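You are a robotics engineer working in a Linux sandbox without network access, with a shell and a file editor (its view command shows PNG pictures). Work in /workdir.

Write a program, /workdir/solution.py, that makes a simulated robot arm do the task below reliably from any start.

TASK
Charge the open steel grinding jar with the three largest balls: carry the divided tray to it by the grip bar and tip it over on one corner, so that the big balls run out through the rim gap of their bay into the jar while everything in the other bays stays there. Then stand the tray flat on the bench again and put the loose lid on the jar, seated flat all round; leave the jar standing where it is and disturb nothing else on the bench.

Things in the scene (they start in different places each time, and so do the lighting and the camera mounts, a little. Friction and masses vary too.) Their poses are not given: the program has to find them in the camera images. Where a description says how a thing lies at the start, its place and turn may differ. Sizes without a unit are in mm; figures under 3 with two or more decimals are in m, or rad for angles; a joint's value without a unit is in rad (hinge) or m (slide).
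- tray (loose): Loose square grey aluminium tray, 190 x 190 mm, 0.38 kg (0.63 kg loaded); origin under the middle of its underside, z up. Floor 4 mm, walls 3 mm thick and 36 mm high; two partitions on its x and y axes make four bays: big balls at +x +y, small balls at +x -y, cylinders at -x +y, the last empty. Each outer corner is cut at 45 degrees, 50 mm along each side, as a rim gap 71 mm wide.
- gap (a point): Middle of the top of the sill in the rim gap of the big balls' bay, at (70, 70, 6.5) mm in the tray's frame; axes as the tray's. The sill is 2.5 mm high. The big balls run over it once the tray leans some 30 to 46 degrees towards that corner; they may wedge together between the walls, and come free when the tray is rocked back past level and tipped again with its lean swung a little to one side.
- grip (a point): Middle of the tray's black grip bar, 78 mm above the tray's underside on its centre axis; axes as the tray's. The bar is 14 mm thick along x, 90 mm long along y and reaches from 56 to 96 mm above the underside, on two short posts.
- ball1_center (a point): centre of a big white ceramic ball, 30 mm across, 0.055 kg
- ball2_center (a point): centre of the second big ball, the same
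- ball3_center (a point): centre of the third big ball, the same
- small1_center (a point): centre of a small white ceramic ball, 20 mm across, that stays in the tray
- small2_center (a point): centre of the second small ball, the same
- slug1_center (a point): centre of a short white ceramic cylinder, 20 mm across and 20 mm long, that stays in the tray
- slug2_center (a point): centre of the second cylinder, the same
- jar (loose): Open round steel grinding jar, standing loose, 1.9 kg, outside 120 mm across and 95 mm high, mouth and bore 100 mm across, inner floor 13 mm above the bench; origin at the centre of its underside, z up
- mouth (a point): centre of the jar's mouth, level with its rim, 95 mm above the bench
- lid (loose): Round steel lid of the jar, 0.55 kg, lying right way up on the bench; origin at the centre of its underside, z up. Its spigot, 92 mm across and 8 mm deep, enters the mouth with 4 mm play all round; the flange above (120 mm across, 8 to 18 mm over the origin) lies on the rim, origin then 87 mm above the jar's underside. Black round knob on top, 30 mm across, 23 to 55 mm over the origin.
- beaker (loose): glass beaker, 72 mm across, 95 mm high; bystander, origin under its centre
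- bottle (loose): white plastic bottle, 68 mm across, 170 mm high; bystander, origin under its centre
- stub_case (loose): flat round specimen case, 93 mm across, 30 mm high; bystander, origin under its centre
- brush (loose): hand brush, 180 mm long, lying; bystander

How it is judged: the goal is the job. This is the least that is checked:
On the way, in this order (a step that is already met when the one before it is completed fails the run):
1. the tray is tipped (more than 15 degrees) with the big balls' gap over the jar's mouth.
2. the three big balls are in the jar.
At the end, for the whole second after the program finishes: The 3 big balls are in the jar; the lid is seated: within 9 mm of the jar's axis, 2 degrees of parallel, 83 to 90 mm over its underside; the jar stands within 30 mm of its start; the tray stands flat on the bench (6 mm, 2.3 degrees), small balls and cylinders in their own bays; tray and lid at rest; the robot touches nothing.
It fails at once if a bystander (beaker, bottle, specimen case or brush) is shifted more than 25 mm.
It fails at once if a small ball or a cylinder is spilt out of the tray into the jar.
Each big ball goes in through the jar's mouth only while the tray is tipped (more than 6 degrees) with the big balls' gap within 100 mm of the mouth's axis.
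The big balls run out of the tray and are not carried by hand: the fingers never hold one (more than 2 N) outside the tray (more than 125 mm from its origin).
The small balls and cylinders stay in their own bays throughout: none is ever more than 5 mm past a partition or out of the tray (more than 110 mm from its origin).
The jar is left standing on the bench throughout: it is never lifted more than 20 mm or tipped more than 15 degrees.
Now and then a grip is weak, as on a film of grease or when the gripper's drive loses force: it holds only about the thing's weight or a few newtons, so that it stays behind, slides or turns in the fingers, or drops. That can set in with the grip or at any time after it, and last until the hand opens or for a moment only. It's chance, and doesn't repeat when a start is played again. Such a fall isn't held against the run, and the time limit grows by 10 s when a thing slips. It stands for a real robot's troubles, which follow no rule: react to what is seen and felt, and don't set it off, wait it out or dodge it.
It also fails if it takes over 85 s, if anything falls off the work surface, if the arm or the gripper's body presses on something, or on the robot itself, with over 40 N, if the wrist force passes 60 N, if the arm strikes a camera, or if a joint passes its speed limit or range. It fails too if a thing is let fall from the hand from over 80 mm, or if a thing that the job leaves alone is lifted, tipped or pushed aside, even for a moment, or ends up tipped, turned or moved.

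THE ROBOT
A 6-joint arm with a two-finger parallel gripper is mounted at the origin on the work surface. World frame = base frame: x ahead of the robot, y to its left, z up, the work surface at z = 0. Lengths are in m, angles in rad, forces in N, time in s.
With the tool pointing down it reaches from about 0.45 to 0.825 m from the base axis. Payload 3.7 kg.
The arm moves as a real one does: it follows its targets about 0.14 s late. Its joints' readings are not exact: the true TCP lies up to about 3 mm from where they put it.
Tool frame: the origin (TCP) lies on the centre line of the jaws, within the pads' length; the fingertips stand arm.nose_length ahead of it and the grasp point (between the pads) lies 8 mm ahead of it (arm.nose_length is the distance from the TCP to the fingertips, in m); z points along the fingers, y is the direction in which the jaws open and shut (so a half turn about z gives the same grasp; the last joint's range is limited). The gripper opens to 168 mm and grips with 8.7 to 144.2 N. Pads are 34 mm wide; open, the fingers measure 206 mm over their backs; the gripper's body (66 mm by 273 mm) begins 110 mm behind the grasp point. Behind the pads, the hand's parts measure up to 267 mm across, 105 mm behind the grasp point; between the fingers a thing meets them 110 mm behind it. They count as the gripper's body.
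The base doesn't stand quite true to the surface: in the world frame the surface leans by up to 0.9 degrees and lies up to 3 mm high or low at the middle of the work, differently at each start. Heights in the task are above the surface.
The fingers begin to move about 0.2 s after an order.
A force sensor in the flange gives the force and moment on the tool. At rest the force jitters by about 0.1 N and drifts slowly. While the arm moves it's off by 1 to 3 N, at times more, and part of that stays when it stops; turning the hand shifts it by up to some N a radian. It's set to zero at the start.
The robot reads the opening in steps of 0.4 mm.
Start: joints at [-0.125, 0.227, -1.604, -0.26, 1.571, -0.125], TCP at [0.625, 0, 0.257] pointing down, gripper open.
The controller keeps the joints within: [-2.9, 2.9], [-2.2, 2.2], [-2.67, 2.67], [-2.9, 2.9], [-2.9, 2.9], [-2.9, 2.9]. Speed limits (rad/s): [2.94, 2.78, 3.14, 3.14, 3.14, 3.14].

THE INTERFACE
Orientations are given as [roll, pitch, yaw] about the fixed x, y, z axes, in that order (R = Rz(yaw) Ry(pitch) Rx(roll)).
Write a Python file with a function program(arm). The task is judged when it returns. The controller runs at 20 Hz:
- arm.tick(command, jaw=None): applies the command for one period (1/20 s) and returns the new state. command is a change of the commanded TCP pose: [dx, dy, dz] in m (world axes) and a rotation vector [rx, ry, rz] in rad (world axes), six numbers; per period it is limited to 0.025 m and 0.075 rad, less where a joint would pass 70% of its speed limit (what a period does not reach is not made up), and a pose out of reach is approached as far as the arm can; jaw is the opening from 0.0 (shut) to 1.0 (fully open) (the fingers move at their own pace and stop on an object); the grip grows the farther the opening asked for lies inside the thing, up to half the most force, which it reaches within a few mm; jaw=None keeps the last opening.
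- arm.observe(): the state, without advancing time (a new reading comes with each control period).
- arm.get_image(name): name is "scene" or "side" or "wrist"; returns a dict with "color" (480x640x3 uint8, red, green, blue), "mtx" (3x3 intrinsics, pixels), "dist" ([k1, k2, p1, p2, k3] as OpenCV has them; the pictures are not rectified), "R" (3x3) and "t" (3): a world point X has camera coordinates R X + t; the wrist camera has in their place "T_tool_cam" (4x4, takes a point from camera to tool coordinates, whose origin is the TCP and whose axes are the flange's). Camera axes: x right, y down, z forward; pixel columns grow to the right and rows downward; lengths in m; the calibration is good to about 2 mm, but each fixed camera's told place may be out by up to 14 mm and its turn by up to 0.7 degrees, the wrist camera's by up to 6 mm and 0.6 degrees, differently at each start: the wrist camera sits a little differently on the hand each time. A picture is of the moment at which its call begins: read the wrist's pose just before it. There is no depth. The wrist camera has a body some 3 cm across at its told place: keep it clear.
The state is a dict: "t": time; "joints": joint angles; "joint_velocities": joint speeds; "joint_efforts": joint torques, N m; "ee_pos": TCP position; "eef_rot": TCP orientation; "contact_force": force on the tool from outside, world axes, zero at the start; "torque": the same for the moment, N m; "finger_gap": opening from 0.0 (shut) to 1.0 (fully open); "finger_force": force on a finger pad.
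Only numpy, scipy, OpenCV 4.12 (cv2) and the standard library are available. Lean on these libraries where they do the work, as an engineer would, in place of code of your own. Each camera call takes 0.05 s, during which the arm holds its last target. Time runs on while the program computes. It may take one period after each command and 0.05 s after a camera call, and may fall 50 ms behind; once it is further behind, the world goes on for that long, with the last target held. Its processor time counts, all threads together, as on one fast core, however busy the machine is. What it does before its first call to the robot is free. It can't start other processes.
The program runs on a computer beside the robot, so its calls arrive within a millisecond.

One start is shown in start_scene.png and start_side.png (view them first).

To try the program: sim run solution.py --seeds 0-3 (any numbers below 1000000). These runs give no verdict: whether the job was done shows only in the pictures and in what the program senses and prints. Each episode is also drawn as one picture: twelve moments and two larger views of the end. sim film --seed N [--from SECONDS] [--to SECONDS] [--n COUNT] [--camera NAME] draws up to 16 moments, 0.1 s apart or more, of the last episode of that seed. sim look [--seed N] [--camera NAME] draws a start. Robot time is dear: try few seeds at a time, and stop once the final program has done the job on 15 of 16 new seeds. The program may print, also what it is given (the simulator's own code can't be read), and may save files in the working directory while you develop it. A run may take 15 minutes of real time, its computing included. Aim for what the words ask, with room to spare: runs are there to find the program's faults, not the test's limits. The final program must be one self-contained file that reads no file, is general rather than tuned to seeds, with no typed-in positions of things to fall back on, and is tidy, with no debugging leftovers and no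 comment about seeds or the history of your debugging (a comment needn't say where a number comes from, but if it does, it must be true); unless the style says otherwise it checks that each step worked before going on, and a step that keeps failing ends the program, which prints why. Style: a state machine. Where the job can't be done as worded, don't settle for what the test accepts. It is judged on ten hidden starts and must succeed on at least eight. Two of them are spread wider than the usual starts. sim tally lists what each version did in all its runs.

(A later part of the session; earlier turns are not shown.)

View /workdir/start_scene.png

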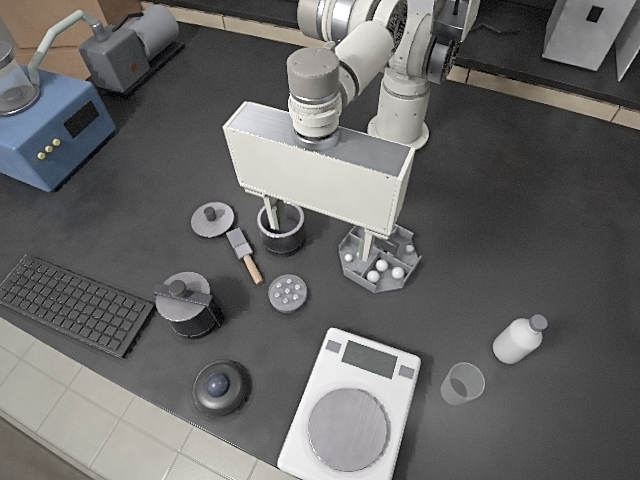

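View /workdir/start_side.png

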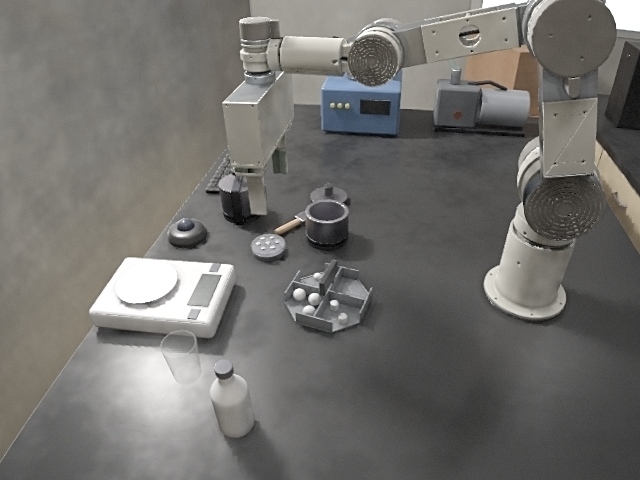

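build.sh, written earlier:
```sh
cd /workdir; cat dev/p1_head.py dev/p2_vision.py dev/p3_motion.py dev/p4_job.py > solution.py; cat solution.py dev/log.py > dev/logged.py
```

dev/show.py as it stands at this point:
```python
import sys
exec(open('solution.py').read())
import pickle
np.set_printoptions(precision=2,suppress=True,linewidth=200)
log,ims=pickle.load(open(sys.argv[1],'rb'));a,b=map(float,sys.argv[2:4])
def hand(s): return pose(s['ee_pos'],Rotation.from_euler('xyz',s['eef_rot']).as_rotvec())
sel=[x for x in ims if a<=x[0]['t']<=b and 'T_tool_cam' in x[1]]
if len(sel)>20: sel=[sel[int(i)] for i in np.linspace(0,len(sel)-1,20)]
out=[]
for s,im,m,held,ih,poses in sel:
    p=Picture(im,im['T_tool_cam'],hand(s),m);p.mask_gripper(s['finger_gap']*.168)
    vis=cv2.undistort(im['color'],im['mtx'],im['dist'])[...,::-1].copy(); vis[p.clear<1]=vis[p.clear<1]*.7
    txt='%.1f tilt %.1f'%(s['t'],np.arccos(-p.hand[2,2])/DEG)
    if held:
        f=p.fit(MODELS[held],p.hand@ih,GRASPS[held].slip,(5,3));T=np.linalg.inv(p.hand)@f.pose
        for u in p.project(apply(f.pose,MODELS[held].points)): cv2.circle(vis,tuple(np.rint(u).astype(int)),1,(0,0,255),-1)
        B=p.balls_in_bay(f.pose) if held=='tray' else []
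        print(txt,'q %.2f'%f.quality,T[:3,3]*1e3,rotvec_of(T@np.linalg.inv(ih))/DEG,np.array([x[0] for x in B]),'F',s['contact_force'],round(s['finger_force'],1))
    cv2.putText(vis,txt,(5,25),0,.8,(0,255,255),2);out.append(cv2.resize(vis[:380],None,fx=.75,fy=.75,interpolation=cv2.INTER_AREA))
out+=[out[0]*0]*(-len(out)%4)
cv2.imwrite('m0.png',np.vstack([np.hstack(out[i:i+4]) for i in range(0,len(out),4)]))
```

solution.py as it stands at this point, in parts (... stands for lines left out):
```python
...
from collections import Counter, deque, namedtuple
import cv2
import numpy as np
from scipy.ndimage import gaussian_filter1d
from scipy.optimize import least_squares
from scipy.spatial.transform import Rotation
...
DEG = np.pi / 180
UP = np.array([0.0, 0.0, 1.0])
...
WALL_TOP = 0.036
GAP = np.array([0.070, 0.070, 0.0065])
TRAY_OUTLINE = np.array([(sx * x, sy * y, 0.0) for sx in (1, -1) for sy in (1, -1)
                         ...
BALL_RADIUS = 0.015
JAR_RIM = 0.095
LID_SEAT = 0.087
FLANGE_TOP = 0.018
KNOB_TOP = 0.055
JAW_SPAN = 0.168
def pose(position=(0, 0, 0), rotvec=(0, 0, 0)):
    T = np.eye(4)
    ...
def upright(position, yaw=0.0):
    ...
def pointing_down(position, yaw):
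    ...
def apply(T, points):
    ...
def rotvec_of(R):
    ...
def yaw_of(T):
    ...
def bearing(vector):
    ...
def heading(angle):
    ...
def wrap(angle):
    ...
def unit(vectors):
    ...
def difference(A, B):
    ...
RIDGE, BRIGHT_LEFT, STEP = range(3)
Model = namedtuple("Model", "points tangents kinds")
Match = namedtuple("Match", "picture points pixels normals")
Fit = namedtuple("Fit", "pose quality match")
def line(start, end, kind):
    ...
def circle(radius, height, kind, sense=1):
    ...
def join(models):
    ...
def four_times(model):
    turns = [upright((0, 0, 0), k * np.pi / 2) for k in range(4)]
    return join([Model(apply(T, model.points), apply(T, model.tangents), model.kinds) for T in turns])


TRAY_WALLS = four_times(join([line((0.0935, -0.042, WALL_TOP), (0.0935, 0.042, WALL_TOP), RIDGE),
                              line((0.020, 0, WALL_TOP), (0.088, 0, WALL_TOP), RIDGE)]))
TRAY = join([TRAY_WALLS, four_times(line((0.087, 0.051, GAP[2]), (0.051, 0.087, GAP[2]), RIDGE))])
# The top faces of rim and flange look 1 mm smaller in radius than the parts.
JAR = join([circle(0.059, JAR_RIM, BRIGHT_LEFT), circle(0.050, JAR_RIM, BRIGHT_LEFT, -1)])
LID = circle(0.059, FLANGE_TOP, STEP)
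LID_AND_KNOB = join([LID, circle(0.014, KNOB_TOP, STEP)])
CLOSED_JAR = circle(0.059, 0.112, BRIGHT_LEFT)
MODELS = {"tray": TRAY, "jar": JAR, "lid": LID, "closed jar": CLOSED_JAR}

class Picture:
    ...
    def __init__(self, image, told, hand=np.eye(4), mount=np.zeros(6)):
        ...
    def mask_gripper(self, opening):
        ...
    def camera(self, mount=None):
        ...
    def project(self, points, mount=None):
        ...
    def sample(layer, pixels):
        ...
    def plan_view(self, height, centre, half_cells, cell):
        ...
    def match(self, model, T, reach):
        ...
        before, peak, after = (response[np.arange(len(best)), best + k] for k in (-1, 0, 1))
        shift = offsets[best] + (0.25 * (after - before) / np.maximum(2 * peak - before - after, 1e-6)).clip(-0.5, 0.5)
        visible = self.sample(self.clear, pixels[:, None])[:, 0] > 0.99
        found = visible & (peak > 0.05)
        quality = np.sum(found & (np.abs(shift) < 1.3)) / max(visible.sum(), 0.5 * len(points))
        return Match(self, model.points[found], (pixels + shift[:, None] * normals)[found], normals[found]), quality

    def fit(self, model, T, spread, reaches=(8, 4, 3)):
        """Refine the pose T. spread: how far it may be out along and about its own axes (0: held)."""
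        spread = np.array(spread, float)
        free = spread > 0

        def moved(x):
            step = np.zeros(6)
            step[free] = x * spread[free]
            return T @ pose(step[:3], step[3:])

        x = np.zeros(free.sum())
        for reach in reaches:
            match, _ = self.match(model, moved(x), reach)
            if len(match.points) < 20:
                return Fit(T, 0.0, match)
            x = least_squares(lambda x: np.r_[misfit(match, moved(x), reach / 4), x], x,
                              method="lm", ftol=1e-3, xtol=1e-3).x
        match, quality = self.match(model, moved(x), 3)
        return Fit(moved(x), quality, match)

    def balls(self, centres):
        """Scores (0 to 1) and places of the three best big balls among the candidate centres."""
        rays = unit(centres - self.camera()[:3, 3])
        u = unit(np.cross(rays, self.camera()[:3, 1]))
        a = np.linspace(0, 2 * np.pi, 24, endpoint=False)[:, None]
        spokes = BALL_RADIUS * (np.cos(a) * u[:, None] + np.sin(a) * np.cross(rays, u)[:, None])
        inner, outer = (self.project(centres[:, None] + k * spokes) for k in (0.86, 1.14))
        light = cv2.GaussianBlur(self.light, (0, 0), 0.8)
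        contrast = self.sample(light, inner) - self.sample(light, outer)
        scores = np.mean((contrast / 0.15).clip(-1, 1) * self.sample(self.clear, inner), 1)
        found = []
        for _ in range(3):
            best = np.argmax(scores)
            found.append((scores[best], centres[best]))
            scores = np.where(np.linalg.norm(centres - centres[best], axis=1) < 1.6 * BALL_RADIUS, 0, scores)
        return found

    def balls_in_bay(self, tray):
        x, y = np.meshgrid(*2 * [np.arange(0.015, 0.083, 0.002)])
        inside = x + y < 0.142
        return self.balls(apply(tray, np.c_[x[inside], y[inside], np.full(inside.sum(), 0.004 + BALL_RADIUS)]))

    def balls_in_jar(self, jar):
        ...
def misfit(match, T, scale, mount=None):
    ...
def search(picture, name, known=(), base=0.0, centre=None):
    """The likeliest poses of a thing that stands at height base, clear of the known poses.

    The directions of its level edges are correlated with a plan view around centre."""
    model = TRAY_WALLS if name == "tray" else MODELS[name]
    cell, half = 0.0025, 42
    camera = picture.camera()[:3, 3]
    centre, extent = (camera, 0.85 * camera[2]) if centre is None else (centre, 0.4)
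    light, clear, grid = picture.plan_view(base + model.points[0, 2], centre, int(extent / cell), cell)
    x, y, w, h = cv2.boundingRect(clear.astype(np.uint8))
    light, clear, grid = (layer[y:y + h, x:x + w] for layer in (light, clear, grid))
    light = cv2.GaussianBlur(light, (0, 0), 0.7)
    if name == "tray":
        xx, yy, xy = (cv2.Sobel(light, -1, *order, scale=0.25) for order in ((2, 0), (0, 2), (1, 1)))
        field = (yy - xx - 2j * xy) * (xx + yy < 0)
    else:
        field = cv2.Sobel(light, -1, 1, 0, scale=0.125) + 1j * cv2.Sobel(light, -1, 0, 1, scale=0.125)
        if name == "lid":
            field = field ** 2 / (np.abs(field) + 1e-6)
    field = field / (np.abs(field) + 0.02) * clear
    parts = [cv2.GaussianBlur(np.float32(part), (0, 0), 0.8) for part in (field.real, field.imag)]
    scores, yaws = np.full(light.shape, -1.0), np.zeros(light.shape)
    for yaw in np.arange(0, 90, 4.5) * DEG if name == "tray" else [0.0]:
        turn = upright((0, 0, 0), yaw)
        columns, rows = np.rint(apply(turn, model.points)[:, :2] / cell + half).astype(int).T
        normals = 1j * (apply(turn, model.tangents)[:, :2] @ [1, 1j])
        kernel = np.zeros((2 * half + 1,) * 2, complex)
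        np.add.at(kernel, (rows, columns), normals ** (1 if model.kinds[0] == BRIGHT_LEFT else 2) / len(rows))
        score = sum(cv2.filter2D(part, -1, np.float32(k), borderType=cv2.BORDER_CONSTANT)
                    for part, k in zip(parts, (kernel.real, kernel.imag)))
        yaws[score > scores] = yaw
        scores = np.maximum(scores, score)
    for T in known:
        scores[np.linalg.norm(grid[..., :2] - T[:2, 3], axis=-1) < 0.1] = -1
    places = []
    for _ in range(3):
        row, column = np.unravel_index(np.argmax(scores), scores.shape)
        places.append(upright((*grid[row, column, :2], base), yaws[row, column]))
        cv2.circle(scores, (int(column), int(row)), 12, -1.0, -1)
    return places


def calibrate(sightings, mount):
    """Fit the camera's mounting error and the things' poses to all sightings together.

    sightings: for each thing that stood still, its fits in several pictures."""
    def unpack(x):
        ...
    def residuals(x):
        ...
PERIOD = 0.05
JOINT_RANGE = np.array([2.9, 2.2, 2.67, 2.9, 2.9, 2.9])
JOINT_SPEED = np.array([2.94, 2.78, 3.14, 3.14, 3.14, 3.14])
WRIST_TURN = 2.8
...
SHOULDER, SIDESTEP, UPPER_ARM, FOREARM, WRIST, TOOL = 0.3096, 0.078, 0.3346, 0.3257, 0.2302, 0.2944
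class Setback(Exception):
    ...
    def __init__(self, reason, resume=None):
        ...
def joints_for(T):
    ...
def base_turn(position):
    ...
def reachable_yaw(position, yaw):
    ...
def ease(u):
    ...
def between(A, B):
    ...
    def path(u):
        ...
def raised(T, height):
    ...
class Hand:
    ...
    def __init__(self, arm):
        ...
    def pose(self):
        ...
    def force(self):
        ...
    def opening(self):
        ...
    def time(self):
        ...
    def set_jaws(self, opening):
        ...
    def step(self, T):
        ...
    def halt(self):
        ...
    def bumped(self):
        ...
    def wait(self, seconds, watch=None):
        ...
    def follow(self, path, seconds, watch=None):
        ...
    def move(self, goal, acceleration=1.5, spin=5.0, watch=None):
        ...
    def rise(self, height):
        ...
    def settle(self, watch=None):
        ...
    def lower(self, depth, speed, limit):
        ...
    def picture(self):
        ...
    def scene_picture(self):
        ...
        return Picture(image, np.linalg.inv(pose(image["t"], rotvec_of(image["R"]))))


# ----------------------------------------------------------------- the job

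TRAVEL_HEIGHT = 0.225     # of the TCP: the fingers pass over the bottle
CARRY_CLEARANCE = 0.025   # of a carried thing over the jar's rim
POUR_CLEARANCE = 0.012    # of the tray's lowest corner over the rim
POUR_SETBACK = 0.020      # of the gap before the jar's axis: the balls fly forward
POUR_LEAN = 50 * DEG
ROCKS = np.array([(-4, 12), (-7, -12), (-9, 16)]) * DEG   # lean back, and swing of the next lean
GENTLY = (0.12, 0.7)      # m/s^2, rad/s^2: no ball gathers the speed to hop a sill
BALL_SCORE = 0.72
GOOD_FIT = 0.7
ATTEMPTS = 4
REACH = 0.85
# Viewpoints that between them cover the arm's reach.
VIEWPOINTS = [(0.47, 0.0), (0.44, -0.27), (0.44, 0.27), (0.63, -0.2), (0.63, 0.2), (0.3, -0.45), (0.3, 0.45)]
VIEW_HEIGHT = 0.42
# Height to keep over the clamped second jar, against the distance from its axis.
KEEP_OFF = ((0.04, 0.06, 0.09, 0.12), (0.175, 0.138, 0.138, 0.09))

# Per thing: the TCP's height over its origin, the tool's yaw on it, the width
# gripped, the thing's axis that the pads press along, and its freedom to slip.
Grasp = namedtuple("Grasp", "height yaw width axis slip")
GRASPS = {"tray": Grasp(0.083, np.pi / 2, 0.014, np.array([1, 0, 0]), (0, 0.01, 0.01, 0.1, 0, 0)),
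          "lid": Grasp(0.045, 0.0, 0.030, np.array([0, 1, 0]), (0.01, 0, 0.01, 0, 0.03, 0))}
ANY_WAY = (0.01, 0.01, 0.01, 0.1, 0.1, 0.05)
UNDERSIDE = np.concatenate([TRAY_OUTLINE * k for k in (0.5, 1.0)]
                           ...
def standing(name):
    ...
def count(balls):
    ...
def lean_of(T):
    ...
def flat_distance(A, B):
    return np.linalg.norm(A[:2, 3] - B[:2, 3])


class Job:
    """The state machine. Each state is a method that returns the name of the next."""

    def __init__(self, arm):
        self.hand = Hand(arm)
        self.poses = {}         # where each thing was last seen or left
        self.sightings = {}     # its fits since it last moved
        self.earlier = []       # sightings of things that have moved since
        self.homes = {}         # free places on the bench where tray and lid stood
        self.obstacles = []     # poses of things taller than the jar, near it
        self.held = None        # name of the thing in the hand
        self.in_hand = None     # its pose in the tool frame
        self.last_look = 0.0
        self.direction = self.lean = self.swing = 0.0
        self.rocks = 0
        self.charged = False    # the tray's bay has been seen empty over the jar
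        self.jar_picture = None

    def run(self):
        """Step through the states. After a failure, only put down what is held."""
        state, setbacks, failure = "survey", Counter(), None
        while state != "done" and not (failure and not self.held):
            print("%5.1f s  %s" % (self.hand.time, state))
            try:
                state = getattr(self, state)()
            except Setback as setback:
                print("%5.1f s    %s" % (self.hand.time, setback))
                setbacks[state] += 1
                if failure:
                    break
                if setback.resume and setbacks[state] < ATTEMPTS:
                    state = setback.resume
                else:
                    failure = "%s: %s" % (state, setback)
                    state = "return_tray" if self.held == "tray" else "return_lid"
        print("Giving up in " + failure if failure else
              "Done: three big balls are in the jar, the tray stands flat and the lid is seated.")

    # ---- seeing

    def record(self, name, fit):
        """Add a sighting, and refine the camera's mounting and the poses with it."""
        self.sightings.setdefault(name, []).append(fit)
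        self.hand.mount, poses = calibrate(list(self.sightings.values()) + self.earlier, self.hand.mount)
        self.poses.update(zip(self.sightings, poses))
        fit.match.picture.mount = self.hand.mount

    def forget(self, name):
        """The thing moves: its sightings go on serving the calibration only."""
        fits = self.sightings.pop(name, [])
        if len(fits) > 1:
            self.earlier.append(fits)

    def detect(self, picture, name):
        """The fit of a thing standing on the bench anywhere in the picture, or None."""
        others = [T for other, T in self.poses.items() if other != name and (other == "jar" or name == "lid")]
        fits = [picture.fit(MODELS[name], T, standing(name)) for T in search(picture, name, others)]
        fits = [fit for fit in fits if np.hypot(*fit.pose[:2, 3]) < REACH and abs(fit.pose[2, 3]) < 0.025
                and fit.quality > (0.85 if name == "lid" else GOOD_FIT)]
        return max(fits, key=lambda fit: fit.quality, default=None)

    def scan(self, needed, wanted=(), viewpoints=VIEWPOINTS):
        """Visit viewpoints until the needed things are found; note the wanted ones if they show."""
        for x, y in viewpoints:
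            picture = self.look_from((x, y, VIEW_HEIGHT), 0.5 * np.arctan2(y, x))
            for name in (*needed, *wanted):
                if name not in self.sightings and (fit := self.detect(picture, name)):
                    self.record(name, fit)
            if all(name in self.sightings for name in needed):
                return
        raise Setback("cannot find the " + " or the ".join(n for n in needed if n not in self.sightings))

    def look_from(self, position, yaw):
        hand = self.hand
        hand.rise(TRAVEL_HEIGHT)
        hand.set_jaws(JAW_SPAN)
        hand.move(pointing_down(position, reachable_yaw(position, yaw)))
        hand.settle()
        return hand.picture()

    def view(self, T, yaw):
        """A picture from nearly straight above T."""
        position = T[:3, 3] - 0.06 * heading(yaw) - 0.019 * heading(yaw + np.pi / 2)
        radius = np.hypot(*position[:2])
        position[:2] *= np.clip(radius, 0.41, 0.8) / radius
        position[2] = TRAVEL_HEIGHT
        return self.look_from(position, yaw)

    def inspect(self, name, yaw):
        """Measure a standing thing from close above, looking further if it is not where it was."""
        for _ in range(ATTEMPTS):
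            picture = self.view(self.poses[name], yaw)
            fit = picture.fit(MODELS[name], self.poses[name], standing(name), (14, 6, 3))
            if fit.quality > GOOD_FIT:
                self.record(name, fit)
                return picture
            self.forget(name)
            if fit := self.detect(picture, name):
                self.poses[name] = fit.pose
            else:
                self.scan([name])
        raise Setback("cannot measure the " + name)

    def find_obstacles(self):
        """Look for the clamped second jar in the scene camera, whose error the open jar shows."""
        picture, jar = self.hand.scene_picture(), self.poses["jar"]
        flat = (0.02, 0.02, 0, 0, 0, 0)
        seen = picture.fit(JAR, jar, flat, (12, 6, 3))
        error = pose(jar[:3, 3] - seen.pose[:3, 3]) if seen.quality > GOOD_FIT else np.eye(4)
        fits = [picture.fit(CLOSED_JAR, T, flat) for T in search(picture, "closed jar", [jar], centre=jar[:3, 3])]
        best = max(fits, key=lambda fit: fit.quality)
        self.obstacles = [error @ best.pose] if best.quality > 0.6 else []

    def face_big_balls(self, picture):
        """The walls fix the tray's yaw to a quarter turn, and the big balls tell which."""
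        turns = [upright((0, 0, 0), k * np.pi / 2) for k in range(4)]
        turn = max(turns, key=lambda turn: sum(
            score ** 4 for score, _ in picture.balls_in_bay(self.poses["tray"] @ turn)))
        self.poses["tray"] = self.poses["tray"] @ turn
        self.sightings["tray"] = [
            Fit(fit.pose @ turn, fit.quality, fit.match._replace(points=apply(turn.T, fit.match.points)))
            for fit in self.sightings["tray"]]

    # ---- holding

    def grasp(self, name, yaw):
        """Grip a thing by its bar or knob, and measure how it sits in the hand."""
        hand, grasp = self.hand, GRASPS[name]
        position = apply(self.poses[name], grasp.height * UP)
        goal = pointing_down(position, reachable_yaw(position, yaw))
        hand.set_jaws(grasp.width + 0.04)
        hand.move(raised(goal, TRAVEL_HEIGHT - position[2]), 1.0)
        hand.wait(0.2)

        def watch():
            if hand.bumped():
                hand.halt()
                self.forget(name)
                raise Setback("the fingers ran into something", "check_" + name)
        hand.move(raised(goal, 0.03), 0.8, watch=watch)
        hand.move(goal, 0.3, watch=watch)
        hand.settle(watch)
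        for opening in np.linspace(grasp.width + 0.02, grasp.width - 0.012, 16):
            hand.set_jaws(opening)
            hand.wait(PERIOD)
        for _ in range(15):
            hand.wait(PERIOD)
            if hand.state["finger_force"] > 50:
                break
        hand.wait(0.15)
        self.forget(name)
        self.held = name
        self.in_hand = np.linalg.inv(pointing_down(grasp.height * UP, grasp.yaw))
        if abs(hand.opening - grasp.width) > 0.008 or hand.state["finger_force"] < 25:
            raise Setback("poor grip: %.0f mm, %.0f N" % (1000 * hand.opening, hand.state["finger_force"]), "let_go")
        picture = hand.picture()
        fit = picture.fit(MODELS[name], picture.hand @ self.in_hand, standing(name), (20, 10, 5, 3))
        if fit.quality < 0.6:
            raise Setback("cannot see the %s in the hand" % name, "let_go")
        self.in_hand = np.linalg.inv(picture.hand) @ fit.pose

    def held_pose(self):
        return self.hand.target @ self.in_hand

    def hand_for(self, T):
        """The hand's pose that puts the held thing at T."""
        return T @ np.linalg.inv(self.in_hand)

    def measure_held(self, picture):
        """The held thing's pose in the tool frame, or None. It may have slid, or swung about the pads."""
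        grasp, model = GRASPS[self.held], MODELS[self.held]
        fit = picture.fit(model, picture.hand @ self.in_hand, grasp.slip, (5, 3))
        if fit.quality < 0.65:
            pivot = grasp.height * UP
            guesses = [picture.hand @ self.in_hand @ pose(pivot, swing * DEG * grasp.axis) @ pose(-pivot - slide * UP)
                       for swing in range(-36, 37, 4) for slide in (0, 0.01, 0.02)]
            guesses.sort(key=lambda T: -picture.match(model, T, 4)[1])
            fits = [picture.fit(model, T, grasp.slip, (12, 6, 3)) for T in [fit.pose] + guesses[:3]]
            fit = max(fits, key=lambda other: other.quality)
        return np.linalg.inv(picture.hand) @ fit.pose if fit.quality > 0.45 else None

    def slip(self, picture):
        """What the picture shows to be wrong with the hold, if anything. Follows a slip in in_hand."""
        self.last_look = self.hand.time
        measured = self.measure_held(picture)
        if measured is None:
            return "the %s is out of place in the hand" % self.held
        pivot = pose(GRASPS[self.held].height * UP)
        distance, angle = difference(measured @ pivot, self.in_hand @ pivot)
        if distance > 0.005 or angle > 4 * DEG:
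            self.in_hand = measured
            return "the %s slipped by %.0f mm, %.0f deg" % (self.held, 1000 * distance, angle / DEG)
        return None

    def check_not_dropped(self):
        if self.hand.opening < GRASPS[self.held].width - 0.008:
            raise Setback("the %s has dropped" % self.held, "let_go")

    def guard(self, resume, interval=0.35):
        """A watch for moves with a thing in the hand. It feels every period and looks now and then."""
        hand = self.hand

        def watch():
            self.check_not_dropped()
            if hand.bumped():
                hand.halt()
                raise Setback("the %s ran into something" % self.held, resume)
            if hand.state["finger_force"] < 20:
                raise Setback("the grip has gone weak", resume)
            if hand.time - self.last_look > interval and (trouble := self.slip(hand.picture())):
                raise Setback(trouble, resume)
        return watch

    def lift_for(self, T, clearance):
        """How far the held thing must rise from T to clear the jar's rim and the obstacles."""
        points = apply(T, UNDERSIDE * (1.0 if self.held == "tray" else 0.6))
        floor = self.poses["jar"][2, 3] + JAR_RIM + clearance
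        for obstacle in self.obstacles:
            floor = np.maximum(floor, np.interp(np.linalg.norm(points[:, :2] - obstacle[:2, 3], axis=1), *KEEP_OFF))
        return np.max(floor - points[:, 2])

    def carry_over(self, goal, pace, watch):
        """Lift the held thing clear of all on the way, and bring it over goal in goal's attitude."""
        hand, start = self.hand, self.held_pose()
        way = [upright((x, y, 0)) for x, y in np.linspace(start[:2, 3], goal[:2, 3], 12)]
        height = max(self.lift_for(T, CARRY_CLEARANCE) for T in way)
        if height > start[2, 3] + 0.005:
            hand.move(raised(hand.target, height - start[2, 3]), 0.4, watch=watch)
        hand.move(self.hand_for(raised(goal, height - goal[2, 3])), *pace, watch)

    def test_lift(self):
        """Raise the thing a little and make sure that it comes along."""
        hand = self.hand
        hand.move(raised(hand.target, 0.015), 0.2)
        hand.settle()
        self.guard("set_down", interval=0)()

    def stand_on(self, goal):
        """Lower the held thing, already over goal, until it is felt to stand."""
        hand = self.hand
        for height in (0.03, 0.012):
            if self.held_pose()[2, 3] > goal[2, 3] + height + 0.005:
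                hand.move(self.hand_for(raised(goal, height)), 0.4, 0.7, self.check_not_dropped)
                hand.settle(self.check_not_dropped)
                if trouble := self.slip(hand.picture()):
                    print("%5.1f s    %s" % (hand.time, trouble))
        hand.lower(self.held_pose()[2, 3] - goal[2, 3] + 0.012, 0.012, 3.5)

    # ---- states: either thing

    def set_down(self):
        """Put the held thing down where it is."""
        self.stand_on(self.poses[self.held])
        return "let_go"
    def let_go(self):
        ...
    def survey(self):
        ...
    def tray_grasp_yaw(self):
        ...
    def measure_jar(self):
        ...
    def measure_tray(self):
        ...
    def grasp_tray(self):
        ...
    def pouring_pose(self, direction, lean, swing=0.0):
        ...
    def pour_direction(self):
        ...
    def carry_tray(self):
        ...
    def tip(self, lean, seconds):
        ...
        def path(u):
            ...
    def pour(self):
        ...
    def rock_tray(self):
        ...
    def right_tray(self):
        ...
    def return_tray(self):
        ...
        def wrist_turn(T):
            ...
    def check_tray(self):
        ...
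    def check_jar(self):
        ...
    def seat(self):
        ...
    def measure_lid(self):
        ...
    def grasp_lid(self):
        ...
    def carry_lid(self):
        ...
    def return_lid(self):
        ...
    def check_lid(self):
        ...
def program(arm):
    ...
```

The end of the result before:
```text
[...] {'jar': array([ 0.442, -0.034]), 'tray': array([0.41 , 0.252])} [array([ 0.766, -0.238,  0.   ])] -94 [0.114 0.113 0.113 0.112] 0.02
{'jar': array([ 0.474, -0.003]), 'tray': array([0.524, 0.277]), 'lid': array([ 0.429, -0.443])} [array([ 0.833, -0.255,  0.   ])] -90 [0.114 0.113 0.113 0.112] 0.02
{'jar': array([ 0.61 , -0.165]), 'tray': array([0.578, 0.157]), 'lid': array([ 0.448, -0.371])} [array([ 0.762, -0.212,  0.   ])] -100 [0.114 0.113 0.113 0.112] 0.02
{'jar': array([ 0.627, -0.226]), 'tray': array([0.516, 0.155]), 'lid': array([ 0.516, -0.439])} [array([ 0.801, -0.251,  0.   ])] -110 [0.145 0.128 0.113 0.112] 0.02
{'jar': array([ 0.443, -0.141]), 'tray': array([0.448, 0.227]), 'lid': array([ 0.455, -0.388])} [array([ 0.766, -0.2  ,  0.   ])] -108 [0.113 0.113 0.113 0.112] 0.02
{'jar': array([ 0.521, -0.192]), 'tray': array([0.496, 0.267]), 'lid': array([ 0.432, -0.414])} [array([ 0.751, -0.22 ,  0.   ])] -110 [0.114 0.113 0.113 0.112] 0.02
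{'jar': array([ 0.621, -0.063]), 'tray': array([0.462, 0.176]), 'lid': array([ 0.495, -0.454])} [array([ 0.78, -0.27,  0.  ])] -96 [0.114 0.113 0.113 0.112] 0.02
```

```bash
cd /workdir; sim run dev/logged.py --seeds 1-6
```

```text
seed 1: ran (52.98 s, 0.42 s of it while the program computed)
  peaks (forces smoothed over 0.04 s; joint_speed as a share of its limit): {'wrist_N': 8.27, 'joint_speed': 0.58}
  printed:
      0.0 s  survey
      1.2 s  measure_jar
      3.6 s  measure_tray
      5.4 s  grasp_tray
     10.3 s  carry_tray
     17.8 s  pour
     26.5 s  return_tray
     30.6 s  set_down
     34.1 s  let_go
     35.3 s  check_tray
     36.1 s  check_jar
     37.9 s  measure_lid
     39.2 s  grasp_lid
     44.2 s  carry_lid
     47.3 s  set_down
     49.6 s  let_go
     50.6 s  check_lid
     51.5 s    the lid is 0.3 mm off the axis, -0.8 mm high, leaning 1.3 deg
    Done: three big balls are in the jar, the tray stands flat and the lid is seated.
    LOG data/r_109428125.pkl
seed 2: stopped at 75.50 s: the program stopped with an error, or used up its computing time (75.5 s, 0.25 s of it while the program computed)
  peaks (forces smoothed over 0.04 s; joint_speed as a share of its limit): {'wrist_N': 8.43, 'joint_speed': 0.58}
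  printed:
    Traceback (most recent call last):
      File "/workdir/dev/logged.py", line 1025, in program
        f='data/r_%d.pkl'%int(L.ims[0][1]['color'].sum()); print('LOG',f); _pk.dump((L.log,L.ims),open(f,'wb'))
                                                                           ~~~~~~~~^^^^^^^^^^^^^^^^^^^^^^^^^^^^
    OSError: [Errno 27] File too large
      0.0 s  survey
      1.2 s  measure_jar
      3.6 s  measure_tray
      5.5 s  grasp_tray
     10.4 s  carry_tray
     17.0 s  pour
     21.3 s    the tray slipped by 6 mm, 6 deg
     21.3 s  right_tray
     22.9 s  return_tray
     26.1 s  set_down
     29.6 s  let_go
     30.9 s  check_tray
     31.7 s  measure_tray
     32.2 s  grasp_tray
     37.1 s  carry_tray
     43.0 s  pour
     47.6 s    the tray slipped by 5 mm, 6 deg
     47.6 s  right_tray
     49.2 s  return_tray
     52.5 s  set_down
     56.0 s  let_go
     57.2 s  check_tray
     58.1 s  check_jar
     59.8 s  measure_lid
     62.8 s  grasp_lid
     67.8 s  carry_lid
     71.5 s  set_down
     73.5 s  let_go
     74.6 s  check_lid
     75.5 s    the lid is 0.8 mm off the axis, 0.6 mm high, leaning 0.5 deg
    Done: three big balls are in the jar, the tray stands flat and the lid is seated.
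    LOG data/r_121620946.pkl
seed 3: ran (53.03 s, 0.48 s of it while the program computed)
  peaks (forces smoothed over 0.04 s; joint_speed as a share of its limit): {'wrist_N': 7.62, 'joint_speed': 0.53}
  printed:
      0.0 s  survey
      1.2 s  measure_jar
      3.7 s  measure_tray
      5.6 s  grasp_tray
     10.4 s  carry_tray
     18.1 s  pour
     26.8 s  return_tray
     30.9 s  set_down
     34.5 s  let_go
     35.7 s  check_tray
     36.5 s  check_jar
     38.3 s  measure_lid
     39.5 s  grasp_lid
     44.5 s  carry_lid
     47.5 s  set_down
     49.6 s  let_go
     50.7 s  check_lid
     51.5 s    the lid is 0.8 mm off the axis, 1.0 mm high, leaning 0.7 deg
    Done: three big balls are in the jar, the tray stands flat and the lid is seated.
    LOG data/r_119578702.pkl
seed 4: ran (54.86 s, 0.36 s of it while the program computed)
  peaks (forces smoothed over 0.04 s; joint_speed as a share of its limit): {'wrist_N': 7.57, 'joint_speed': 0.48}
  printed:
      0.0 s  survey
      1.2 s  measure_jar
      3.6 s  measure_tray
      6.1 s  grasp_tray
     10.9 s  carry_tray
     19.6 s  pour
     28.3 s  return_tray
     31.6 s  set_down
     35.1 s  let_go
     36.3 s  check_tray
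     37.2 s  check_jar
     38.7 s  measure_lid
     40.7 s  grasp_lid
     45.7 s  carry_lid
     49.4 s  set_down
     51.5 s  let_go
     52.6 s  check_lid
     53.4 s    the lid is 0.5 mm off the axis, 0.7 mm high, leaning 0.9 deg
    Done: three big balls are in the jar, the tray stands flat and the lid is seated.
    LOG data/r_104205621.pkl
seed 5: ran (55.25 s, 0.35 s of it while the program computed)
  peaks (forces smoothed over 0.04 s; joint_speed as a share of its limit): {'wrist_N': 8.38, 'joint_speed': 0.56}
  printed:
      0.0 s  survey
      1.2 s  measure_jar
      3.6 s  measure_tray
      6.1 s  grasp_tray
     11.0 s  carry_tray
     19.9 s  pour
     25.3 s    the tray slipped by 6 mm, 7 deg
     25.3 s  right_tray
     27.1 s  return_tray
     31.1 s  set_down
     34.8 s  let_go
     36.0 s  check_tray
     36.8 s  check_jar
     38.7 s  measure_lid
     41.4 s  grasp_lid
     46.4 s  carry_lid
     49.6 s  set_down
     51.9 s  let_go
     53.0 s  check_lid
     53.8 s    the lid is 0.5 mm off the axis, 0.1 mm high, leaning 0.8 deg
    Done: three big balls are in the jar, the tray stands flat and the lid is seated.
    LOG data/r_102095116.pkl
seed 6: ran (55.5 s, 0.3 s of it while the program computed)
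  peaks (forces smoothed over 0.04 s; joint_speed as a share of its limit): {'wrist_N': 7.96, 'joint_speed': 0.58}
  printed:
      0.0 s  survey
      1.2 s  measure_jar
      3.6 s  measure_tray
      6.0 s  grasp_tray
     10.8 s  carry_tray
     19.4 s  pour
     28.1 s  return_tray
     32.8 s  set_down
     36.2 s  let_go
     37.5 s  check_tray
     38.2 s  check_jar
     40.5 s  measure_lid
     41.8 s  grasp_lid
     46.8 s  carry_lid
     50.0 s  set_down
     52.2 s  let_go
     53.2 s  check_lid
     54.1 s    the lid is 0.4 mm off the axis, 0.1 mm high, leaning 0.9 deg
    Done: three big balls are in the jar, the tray stands flat and the lid is seated.
    LOG data/r_106649962.pkl
seed 1 drawn, picture: /workdir/pics/film_26_1.png
seed 2 drawn, picture: /workdir/pics/film_26_2.png
seed 3 drawn, picture: /workdir/pics/film_26_3.png
seed 4 drawn, picture: /workdir/pics/film_26_4.png
seed 5 drawn, picture: /workdir/pics/film_26_5.png
seed 6 drawn, picture: /workdir/pics/film_26_6.png
6 run
```

```bash
cd /workdir; wc -l solution.py dev/p*; ls -la data; python3 dev/show.py data/r_102095116.pkl 21.5 28
```

View /workdir/m0.png

```text
 1009 solution.py
   83 dev/p1_head.py
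  221 dev/p2_vision.py
  175 dev/p3_motion.py
  530 dev/p4_job.py
   26 dev/probe1.py
   21 dev/probe2.py
 2065 total
total 474140
drwxr-xr-x 2 agent agent     4096 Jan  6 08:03 .
drwxr-xr-x 5 agent agent     4096 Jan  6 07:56 ..
-rw-r--r-- 1 agent agent 20571875 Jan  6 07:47 probe1.pkl
-rw-r--r-- 1 agent agent 58645947 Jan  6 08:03 r_102095116.pkl
-rw-r--r-- 1 agent agent 66019327 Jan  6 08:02 r_104205621.pkl
-rw-r--r-- 1 agent agent 33587725 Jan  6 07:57 r_106272936.pkl
-rw-r--r-- 1 agent agent 65104374 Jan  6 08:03 r_106649962.pkl
-rw-r--r-- 1 agent agent 62310867 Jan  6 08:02 r_109428125.pkl
-rw-r--r-- 1 agent agent 62310867 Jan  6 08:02 r_119578702.pkl
-rw-r--r-- 1 agent agent 67108864 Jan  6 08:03 r_121620946.pkl
-rw-r--r-- 1 agent agent  5535297 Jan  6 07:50 s_0.pkl
-rw-r--r-- 1 agent agent  5535297 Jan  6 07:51 s_102105658.pkl
-rw-r--r-- 1 agent agent  5535297 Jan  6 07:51 s_102650939.pkl
-rw-r--r-- 1 agent agent  5535297 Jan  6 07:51 s_105758978.pkl
-rw-r--r-- 1 agent agent  5535297 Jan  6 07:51 s_108255818.pkl
-rw-r--r-- 1 agent agent  5535297 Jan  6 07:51 s_91963500.pkl
-rw-r--r-- 1 agent agent  5535297 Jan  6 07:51 s_92562962.pkl
-rw-r--r-- 1 agent agent  5535297 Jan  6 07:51 s_95705170.pkl
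-rw-r--r-- 1 agent agent  5535297 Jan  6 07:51 s_97899822.pkl
21.6 tilt 2.5 q 0.97 [-0.72  0.22 84.8 ] [-0.    0.47  0.  ] [1.   0.99 0.82] F [ 4.48 -1.48 -6.78] 72.0
21.9 tilt 2.9 q 0.92 [-0.63  0.22 84.78] [-0.    0.65 -0.  ] [1.   0.95 0.77] F [ 4.8  -1.2  -6.95] 72.0
22.3 tilt 3.6 q 0.93 [-0.66  0.22 84.72] [-0.    0.63 -0.  ] [1.   0.98 0.73] F [ 3.78 -0.93 -6.75] 72.0
22.7 tilt 6.1 q 0.94 [-0.67  0.22 84.71] [-0.    0.54 -0.  ] [1.   0.98 0.69] F [ 4.05 -0.83 -6.72] 72.0
23.1 tilt 11.1 q 0.93 [-0.65  0.22 84.69] [-0.    0.59  0.  ] [1.   0.98 0.68] F [ 4.38 -2.46 -6.98] 72.0
23.4 tilt 16.5 q 0.86 [-0.63  0.22 84.93] [-0.    0.75  0.  ] [1.   0.97 0.9 ] F [ 4.38 -3.24 -6.5 ] 72.0
23.8 tilt 23.7 q 0.78 [-0.61  0.22 85.69] [-0.    1.23 -0.  ] [0.94 0.88 0.87] F [ 3.17 -4.39 -7.17] 72.0
24.2 tilt 30.1 q 0.73 [-0.76  0.22 86.96] [-0.01  1.9   0.  ] [0.88 0.87 0.84] F [ 2.83 -4.95 -5.67] 72.0
24.6 tilt 37.2 q 0.57 [-1.37  0.22 80.08] [ 0.01 -2.46 -0.  ] [0.91 0.91 0.87] F [ 2.25 -6.3  -6.43] 72.0
24.9 tilt 42.5 q 0.55 [-1.51  0.22 82.71] [ 0.   -1.12 -0.  ] [0.98 0.92 0.6 ] F [ 2.99 -6.47 -4.88] 72.0
25.3 tilt 46.7 q 0.63 [-0.26  0.22 81.5 ] [-0.   0.2  0. ] [0.56 0.44 0.4 ] F [ 2.31 -7.02 -4.55] 72.1
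27.1 tilt 6.4 q 0.84 [-0.25  0.22 85.09] [ 0.02 -5.6  -0.  ] [0.51 0.51 0.5 ] F [ 5.2  -1.89 -4.96] 72.1
```

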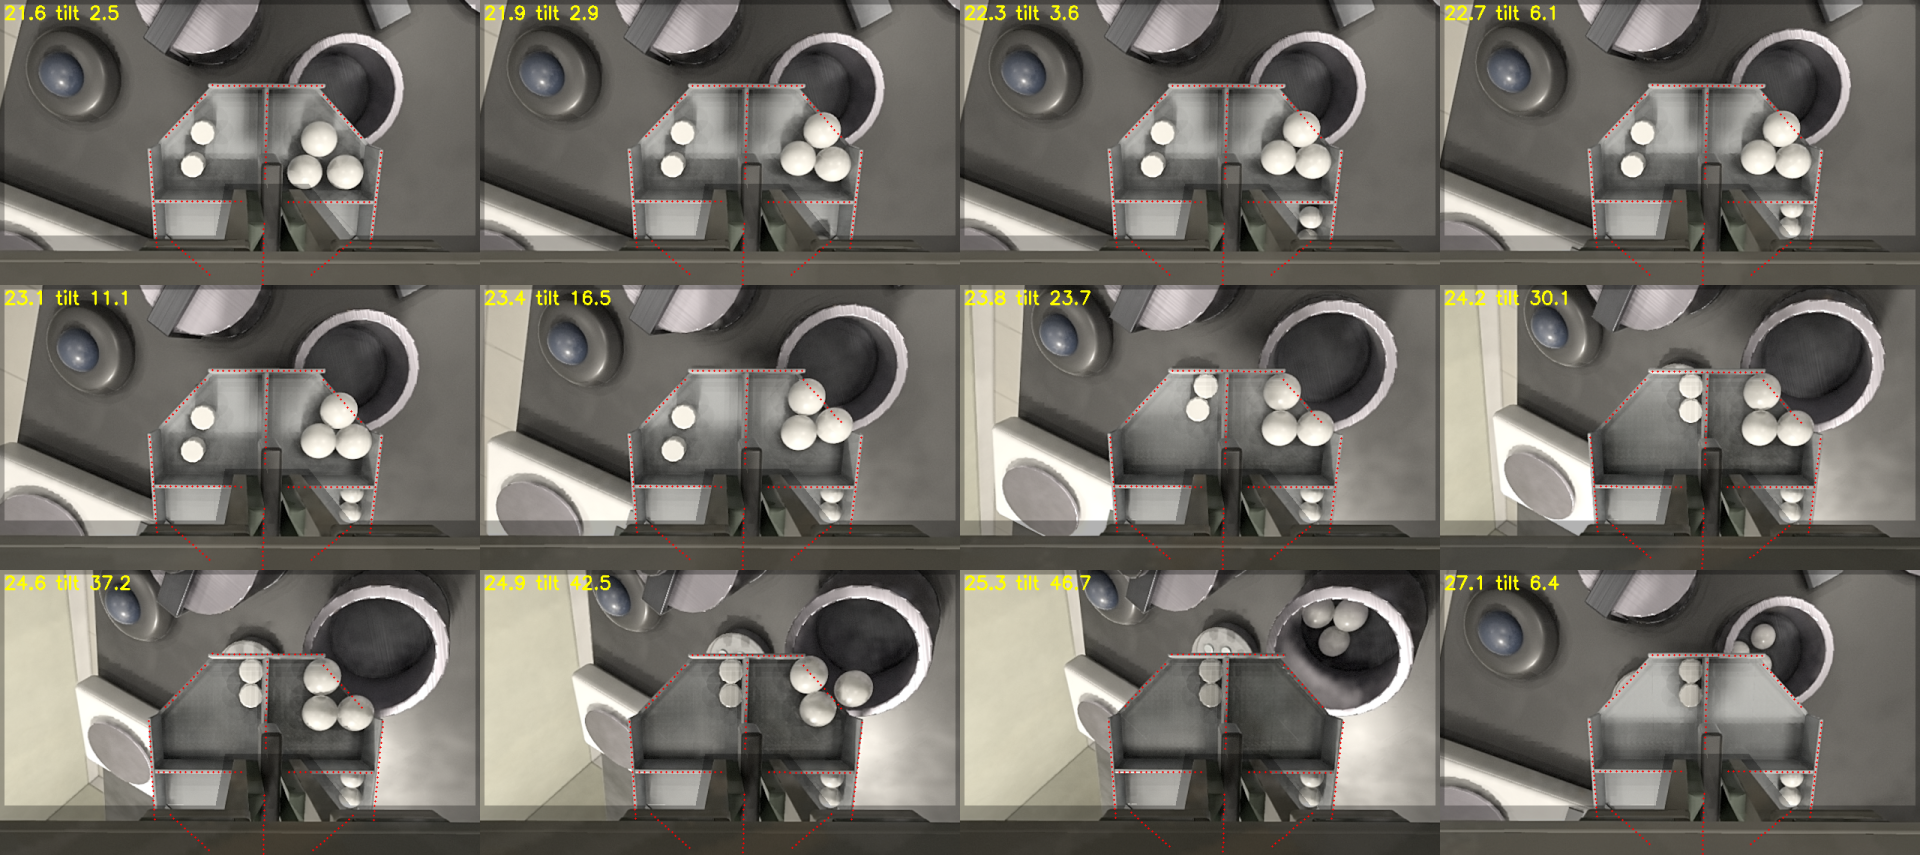

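```bash
cd /workdir; rm data/r_121620946.pkl; python3 - <<'E'
s=open('dev/p2_vision.py').read()
s=s.replace('''# The top faces of rim''','''# Edges of the held tray that stand against what lies behind them, whatever the shading.
TRAY_SKYLINE = join([line((-0.042, 0.095, WALL_TOP), (0.042, 0.095, WALL_TOP), STEP),
                     line((-0.088, -0.0015, WALL_TOP), (0.088, -0.0015, WALL_TOP), STEP)]
                    + [line((x, -0.042, WALL_TOP), (x, 0.042, WALL_TOP), STEP) for x in (-0.095, 0.095)]
                    + [line((s * 0.090, 0.052, GAP[2]), (s * 0.052, 0.090, GAP[2]), STEP) for s in (-1, 1)])
# The top faces of rim''')
s=s.replace('''    def fit(self, model, T, spread, reaches=(8, 4, 3)):
        """Refine the pose T. spread: how far it may be out along and about its own axes (0: held)."""''','''    def fit(self, model, T, spread, reaches=(8, 4, 3), pivot=np.zeros(3)):
        """Refine the pose T. spread: how far it may be out along and about its own axes at pivot (0: held)."""''')
s=s.replace("return T @ pose(step[:3], step[3:])","return T @ pose(pivot + step[:3], step[3:]) @ pose(-pivot)")
open('dev/p2_vision.py','w').write(s)
E
sh dev/build.sh; cat > dev/t5.py <<'E'
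exec(open('solution.py').read())
import pickle,glob,time
np.set_printoptions(precision=2,suppress=True,linewidth=200)
def hand(s): return pose(s['ee_pos'],Rotation.from_euler('xyz',s['eef_rot']).as_rotvec())
for f in sorted(glob.glob('data/r_*')):
    log,ims=pickle.load(open(f,'rb'))
    for name in ('tray','lid'):
        sel=[x for x in ims if x[3]==name][1:];ih=sel[0][4];g=GRASPS[name];pv=g.height*UP
        R=[]
        for s,im,m,*_ in sel:
            p=Picture(im,im['T_tool_cam'],hand(s),m);p.mask_gripper(s['finger_gap']*.168)
            r=[]
            for sw,sl in ((0,0),(3,0),(-3,0),(0,.005),(0,.01)):
                T=p.hand@ih@pose(pv,sw*DEG*g.axis)@pose(-pv+sl*UP)
                r+=[p.match(MODELS[name],T,3)[1]]+([p.match(TRAY_SKYLINE,T,3)[1]] if name=='tray' else [])
            if name=='tray':
                F=p.fit(join([TRAY,TRAY_SKYLINE]),p.hand@ih,(0,.0006,.002,.02,0,0),(5,3),pv)
            else: F=p.fit(LID,p.hand@ih,(.0006,0,.002,0,.01,0),(5,3),pv)
            d=difference(F.pose@pose(pv),p.hand@ih@pose(pv));r+=[F.quality,d[0]*1e3,d[1]/DEG]
            R.append(r)
        R=np.array(R);print(f,name,'\n  min',R.min(0),'\n  max',R.max(0))
E
python3 dev/t5.py
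```

```text
data/r_102095116.pkl tray 
  min [0.45 0.4  0.24 0.25 0.13 0.26 0.25 0.06 0.06 0.01 0.62 0.54 0.  ] 
  max [0.98 0.75 0.46 0.6  0.42 0.52 0.41 0.28 0.41 0.32 0.87 2.16 1.22]
data/r_102095116.pkl lid 
  min [0.96 0.4  0.26 0.6  0.33 0.96 0.1  0.1 ] 
  max [1.   0.49 0.41 0.69 0.42 1.   0.4  0.22]
data/r_104205621.pkl tray 
  min [0.53 0.36 0.12 0.25 0.13 0.27 0.14 0.   0.03 0.   0.54 0.41 0.  ] 
  max [0.93 0.74 0.39 0.48 0.34 0.53 0.5  0.16 0.29 0.11 0.84 2.08 0.7 ]
data/r_104205621.pkl lid 
  min [0.93 0.31 0.26 0.55 0.3  0.93 0.15 0.09] 
  max [1.   0.44 0.39 0.72 0.43 1.   1.12 0.24]
data/r_106272936.pkl tray 
  min [0.49 0.48 0.33 0.42 0.2  0.28 0.26 0.08 0.11 0.1  0.65 0.54 0.12] 
  max [0.96 0.71 0.45 0.55 0.41 0.46 0.38 0.24 0.31 0.29 0.84 1.35 1.18]
data/r_106272936.pkl lid 
  min [0.99 0.41 0.31 0.59 0.27 1.   0.13 0.08] 
  max [1.   0.51 0.35 0.68 0.39 1.   0.43 0.23]
data/r_106649962.pkl tray 
  min [0.32 0.32 0.12 0.32 0.07 0.18 0.1  0.03 0.03 0.01 0.46 0.11 0.07] 
  max [0.87 0.75 0.33 0.49 0.29 0.55 0.34 0.19 0.28 0.22 0.83 3.48 0.96]
data/r_106649962.pkl lid 
  min [0.96 0.34 0.28 0.57 0.26 0.96 0.16 0.09] 
  max [1.   0.46 0.4  0.67 0.36 1.   0.72 0.3 ]
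data/r_109428125.pkl tray 
  min [0.37 0.18 0.14 0.29 0.07 0.25 0.12 0.05 0.03 0.01 0.5  0.67 0.11] 
  max [0.9  0.67 0.3  0.51 0.32 0.45 0.33 0.2  0.23 0.25 0.83 3.89 1.19]
data/r_109428125.pkl lid 
  min [0.99 0.38 0.29 0.5  0.23 0.99 0.16 0.05] 
  max [1.   0.49 0.4  0.66 0.3  1.   0.55 0.21]
data/r_119578702.pkl tray 
  min [0.31 0.32 0.15 0.17 0.07 0.23 0.24 0.04 0.06 0.06 0.63 0.32 0.02] 
  max [0.94 0.65 0.38 0.5  0.44 0.53 0.52 0.36 0.34 0.38 0.86 4.23 0.9 ]
data/r_119578702.pkl lid 
  min [0.97 0.32 0.35 0.64 0.35 0.97 0.14 0.  ] 
  max [1.   0.43 0.46 0.73 0.45 1.   0.53 0.16]
```

```bash
cd /workdir; python3 - <<'E'
s=open('dev/p4_job.py').read()
a=s.index('# Per thing:');b=s.index('ANY_WAY =')
s=s[:a]+'''# Per thing: the TCP's height over its origin, the tool's yaw on it, the width gripped,
# the thing's axis that the pads press along, its edges seen in the hand, its freedom
# to slip between the pads, and the slide that is surely more than measuring error.
Grasp = namedtuple("Grasp", "height yaw width axis model freedom slide")
GRASPS = {
    "tray": Grasp(0.083, np.pi / 2, 0.014, np.array([1, 0, 0]), join([TRAY, TRAY_SKYLINE]),
                  (0, 0.0006, 0.002, 0.02, 0, 0), 0.008),
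    "lid": Grasp(0.045, 0.0, 0.030, np.array([0, 1, 0]), LID, (0.0006, 0, 0.002, 0, 0.01, 0), 0.003),
}
'''+s[b:]
a=s.index('        grasp, model = GRASPS');b=s.index('    def slip(')
s=s[:a]+'''        grasp, expected = GRASPS[self.held], picture.hand @ self.in_hand
        pivot = grasp.height * UP
        fit = picture.fit(grasp.model, expected, grasp.freedom, (5, 3), pivot)
        if fit.quality < 0.6:
            guesses = [expected @ pose(pivot, swing * DEG * grasp.axis) @ pose(-pivot - slide * UP)
                       for swing in range(-39, 40, 3) for slide in (0, 0.008, 0.016)]
            guesses.sort(key=lambda T: -picture.match(grasp.model, T, 3)[1])
            rival = max((picture.fit(grasp.model, T, grasp.freedom, (8, 5, 3), pivot) for T in guesses[:4]),
                        key=lambda other: other.quality)
            if rival.quality > fit.quality + 0.12:
                fit = rival
        return np.linalg.inv(picture.hand) @ fit.pose if fit.quality > 0.33 else None

'''+s[b:]
s=s.replace("if distance > 0.005 or angle > 4 * DEG:","if distance > GRASPS[self.held].slide or angle > 3 * DEG:")
s=s.replace("POUR_CLEARANCE = 0.012","POUR_CLEARANCE = 0.015")
s=s.replace("GENTLY = (0.12, 0.7)  ","GENTLY = (0.13, 0.85) ")
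s=s.replace('''        hand.wait(0.2)

        def watch''','''
        def watch''')
s=s.replace('''        hand.move(raised(goal, 0.03), 0.8, watch=watch)
        hand.move(goal, 0.3, watch=watch)
        hand.settle(watch)
        for opening in np.linspace(grasp.width + 0.02, grasp.width - 0.012, 16):''','''        hand.move(goal, 0.55, watch=watch)
        hand.wait(0.15, watch)
        for opening in np.linspace(grasp.width + 0.02, grasp.width - 0.012, 14):''')
s=s.replace('''        hand.move(raised(hand.target, 0.015), 0.2)
        hand.settle()''','''        hand.move(raised(hand.target, 0.015), 0.3)
        hand.wait(0.2)''')
a=s.index('        for height in (0.03, 0.012)');b=s.index('    # ---- states: either')
s=s[:a]+'''        for _ in range(3):
            trouble = self.slip(hand.picture())
            if trouble:
                print("%5.1f s    %s" % (hand.time, trouble))
            if self.held_pose()[2, 3] < goal[2, 3] + 0.025 and not trouble:
                break
            height = min(0.02, self.held_pose()[2, 3] - goal[2, 3] + 0.1 * lean_of(self.held_pose()))
            hand.move(self.hand_for(raised(goal, height)), 0.5, 1.0, self.check_not_dropped)
            hand.settle(self.check_not_dropped)
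        hand.lower(self.held_pose()[2, 3] - goal[2, 3] + 0.01, 0.016, 3.5)

'''+s[b:]
open('dev/p4_job.py','w').write(s)
s=open('dev/log.py').read()
s=s.replace("_pk.dump((L.log,L.ims)","[x[1].update(color=cv2.cvtColor(x[1]['color'],cv2.COLOR_RGB2GRAY)) for x in L.ims]; _pk.dump((L.log,L.ims)")
open('dev/log.py','w').write(s)
s=open('dev/show.py').read()
s=s.replace("def hand(s)","for x in ims:\n    if x[1]['color'].ndim==2: x[1]['color']=np.dstack([x[1]['color']]*3)\ndef hand(s)").replace("p.fit(MODELS[held],p.hand@ih,GRASPS[held].slip,(5,3))","p.fit(GRASPS[held].model,p.hand@ih,GRASPS[held].freedom,(5,3),GRASPS[held].height*UP)")
open('dev/show.py','w').write(s)
E
sh dev/build.sh; cat > dev/t5.py <<'E'
exec(open('solution.py').read())
import pickle,glob,time,sys
np.set_printoptions(precision=1,suppress=True,linewidth=200)
def hand(s): return pose(s['ee_pos'],Rotation.from_euler('xyz',s['eef_rot']).as_rotvec())
rng=np.random.default_rng(0);j=Job.__new__(Job)
for f in sorted(glob.glob('data/r_*')):
    log,ims=pickle.load(open(f,'rb'))
    for x in ims:
        if x[1]['color'].ndim==2: x[1]['color']=np.dstack([x[1]['color']]*3)
    for name in ('tray','lid'):
        sel=[x for x in ims if x[3]==name][1:];ih=sel[0][4];g=GRASPS[name];pv=g.height*UP;j.held=name
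        R=[];tm=0
        for s,im,m,*_ in sel:
            p=Picture(im,im['T_tool_cam'],hand(s),m);p.mask_gripper(s['finger_gap']*.168);r=[]
            for k in range(2):
                j.in_hand=ih@np.linalg.inv(pose(pv,k*rng.uniform(-30,30)*DEG*g.axis)@pose(-pv-k*rng.uniform(0,.018)*UP))
                t=time.process_time();M=j.measure_held(p);tm=max(tm,time.process_time()-t)
                r+=[99,99] if M is None else list(np.array(difference(M@pose(pv),ih@pose(pv)))*[1e3,1/DEG])
            R.append(r)
        R=np.array(R);print(f,name,len(R),'max',R.max(0),'median',np.median(R,0),'bad',(R[:,3]>3).sum(),round(tm,2))
E
python3 dev/t5.py
```

```text
data/r_102095116.pkl tray 42 max [2.2 1.2 2.5 1.3] median [1.1 0.2 1.1 0.2] bad 0 0.13
data/r_102095116.pkl lid 10 max [0.4 0.2 8.3 5.1] median [0.3 0.2 0.4 0.9] bad 1 0.07
data/r_104205621.pkl tray 50 max [2.9 0.7 3.2 1. ] median [0.8 0.3 0.7 0.3] bad 0 0.14
data/r_104205621.pkl lid 11 max [1.1 0.2 2.4 6.4] median [0.7 0.1 0.9 0.9] bad 2 0.07
data/r_106272936.pkl tray 23 max [1.4 1.2 1.6 1.2] median [0.7 0.3 0.7 0.6] bad 0 0.13
data/r_106272936.pkl lid 5 max [0.4 0.2 2.7 7.7] median [0.4 0.2 0.5 1.4] bad 1 0.07
data/r_106649962.pkl tray 50 max [3.5 1.  3.4 1.1] median [1.5 0.3 1.8 0.3] bad 0 0.15
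data/r_106649962.pkl lid 10 max [0.7 0.3 7.5 4.2] median [0.5 0.1 0.6 0.7] bad 2 0.07
data/r_109428125.pkl tray 47 max [ 3.9  1.2 99.  99. ] median [1.5 0.7 1.6 1. ] bad 1 0.14
data/r_109428125.pkl lid 10 max [0.6 0.2 1.9 2.7] median [0.4 0.1 0.5 0.7] bad 0 0.07
data/r_119578702.pkl tray 47 max [4.2 0.9 4.3 1.4] median [1.5 0.2 1.4 0.4] bad 0 0.14
data/r_119578702.pkl lid 10 max [0.5 0.2 4.7 7.9] median [0.3 0.1 0.8 0.9] bad 2 0.08
```

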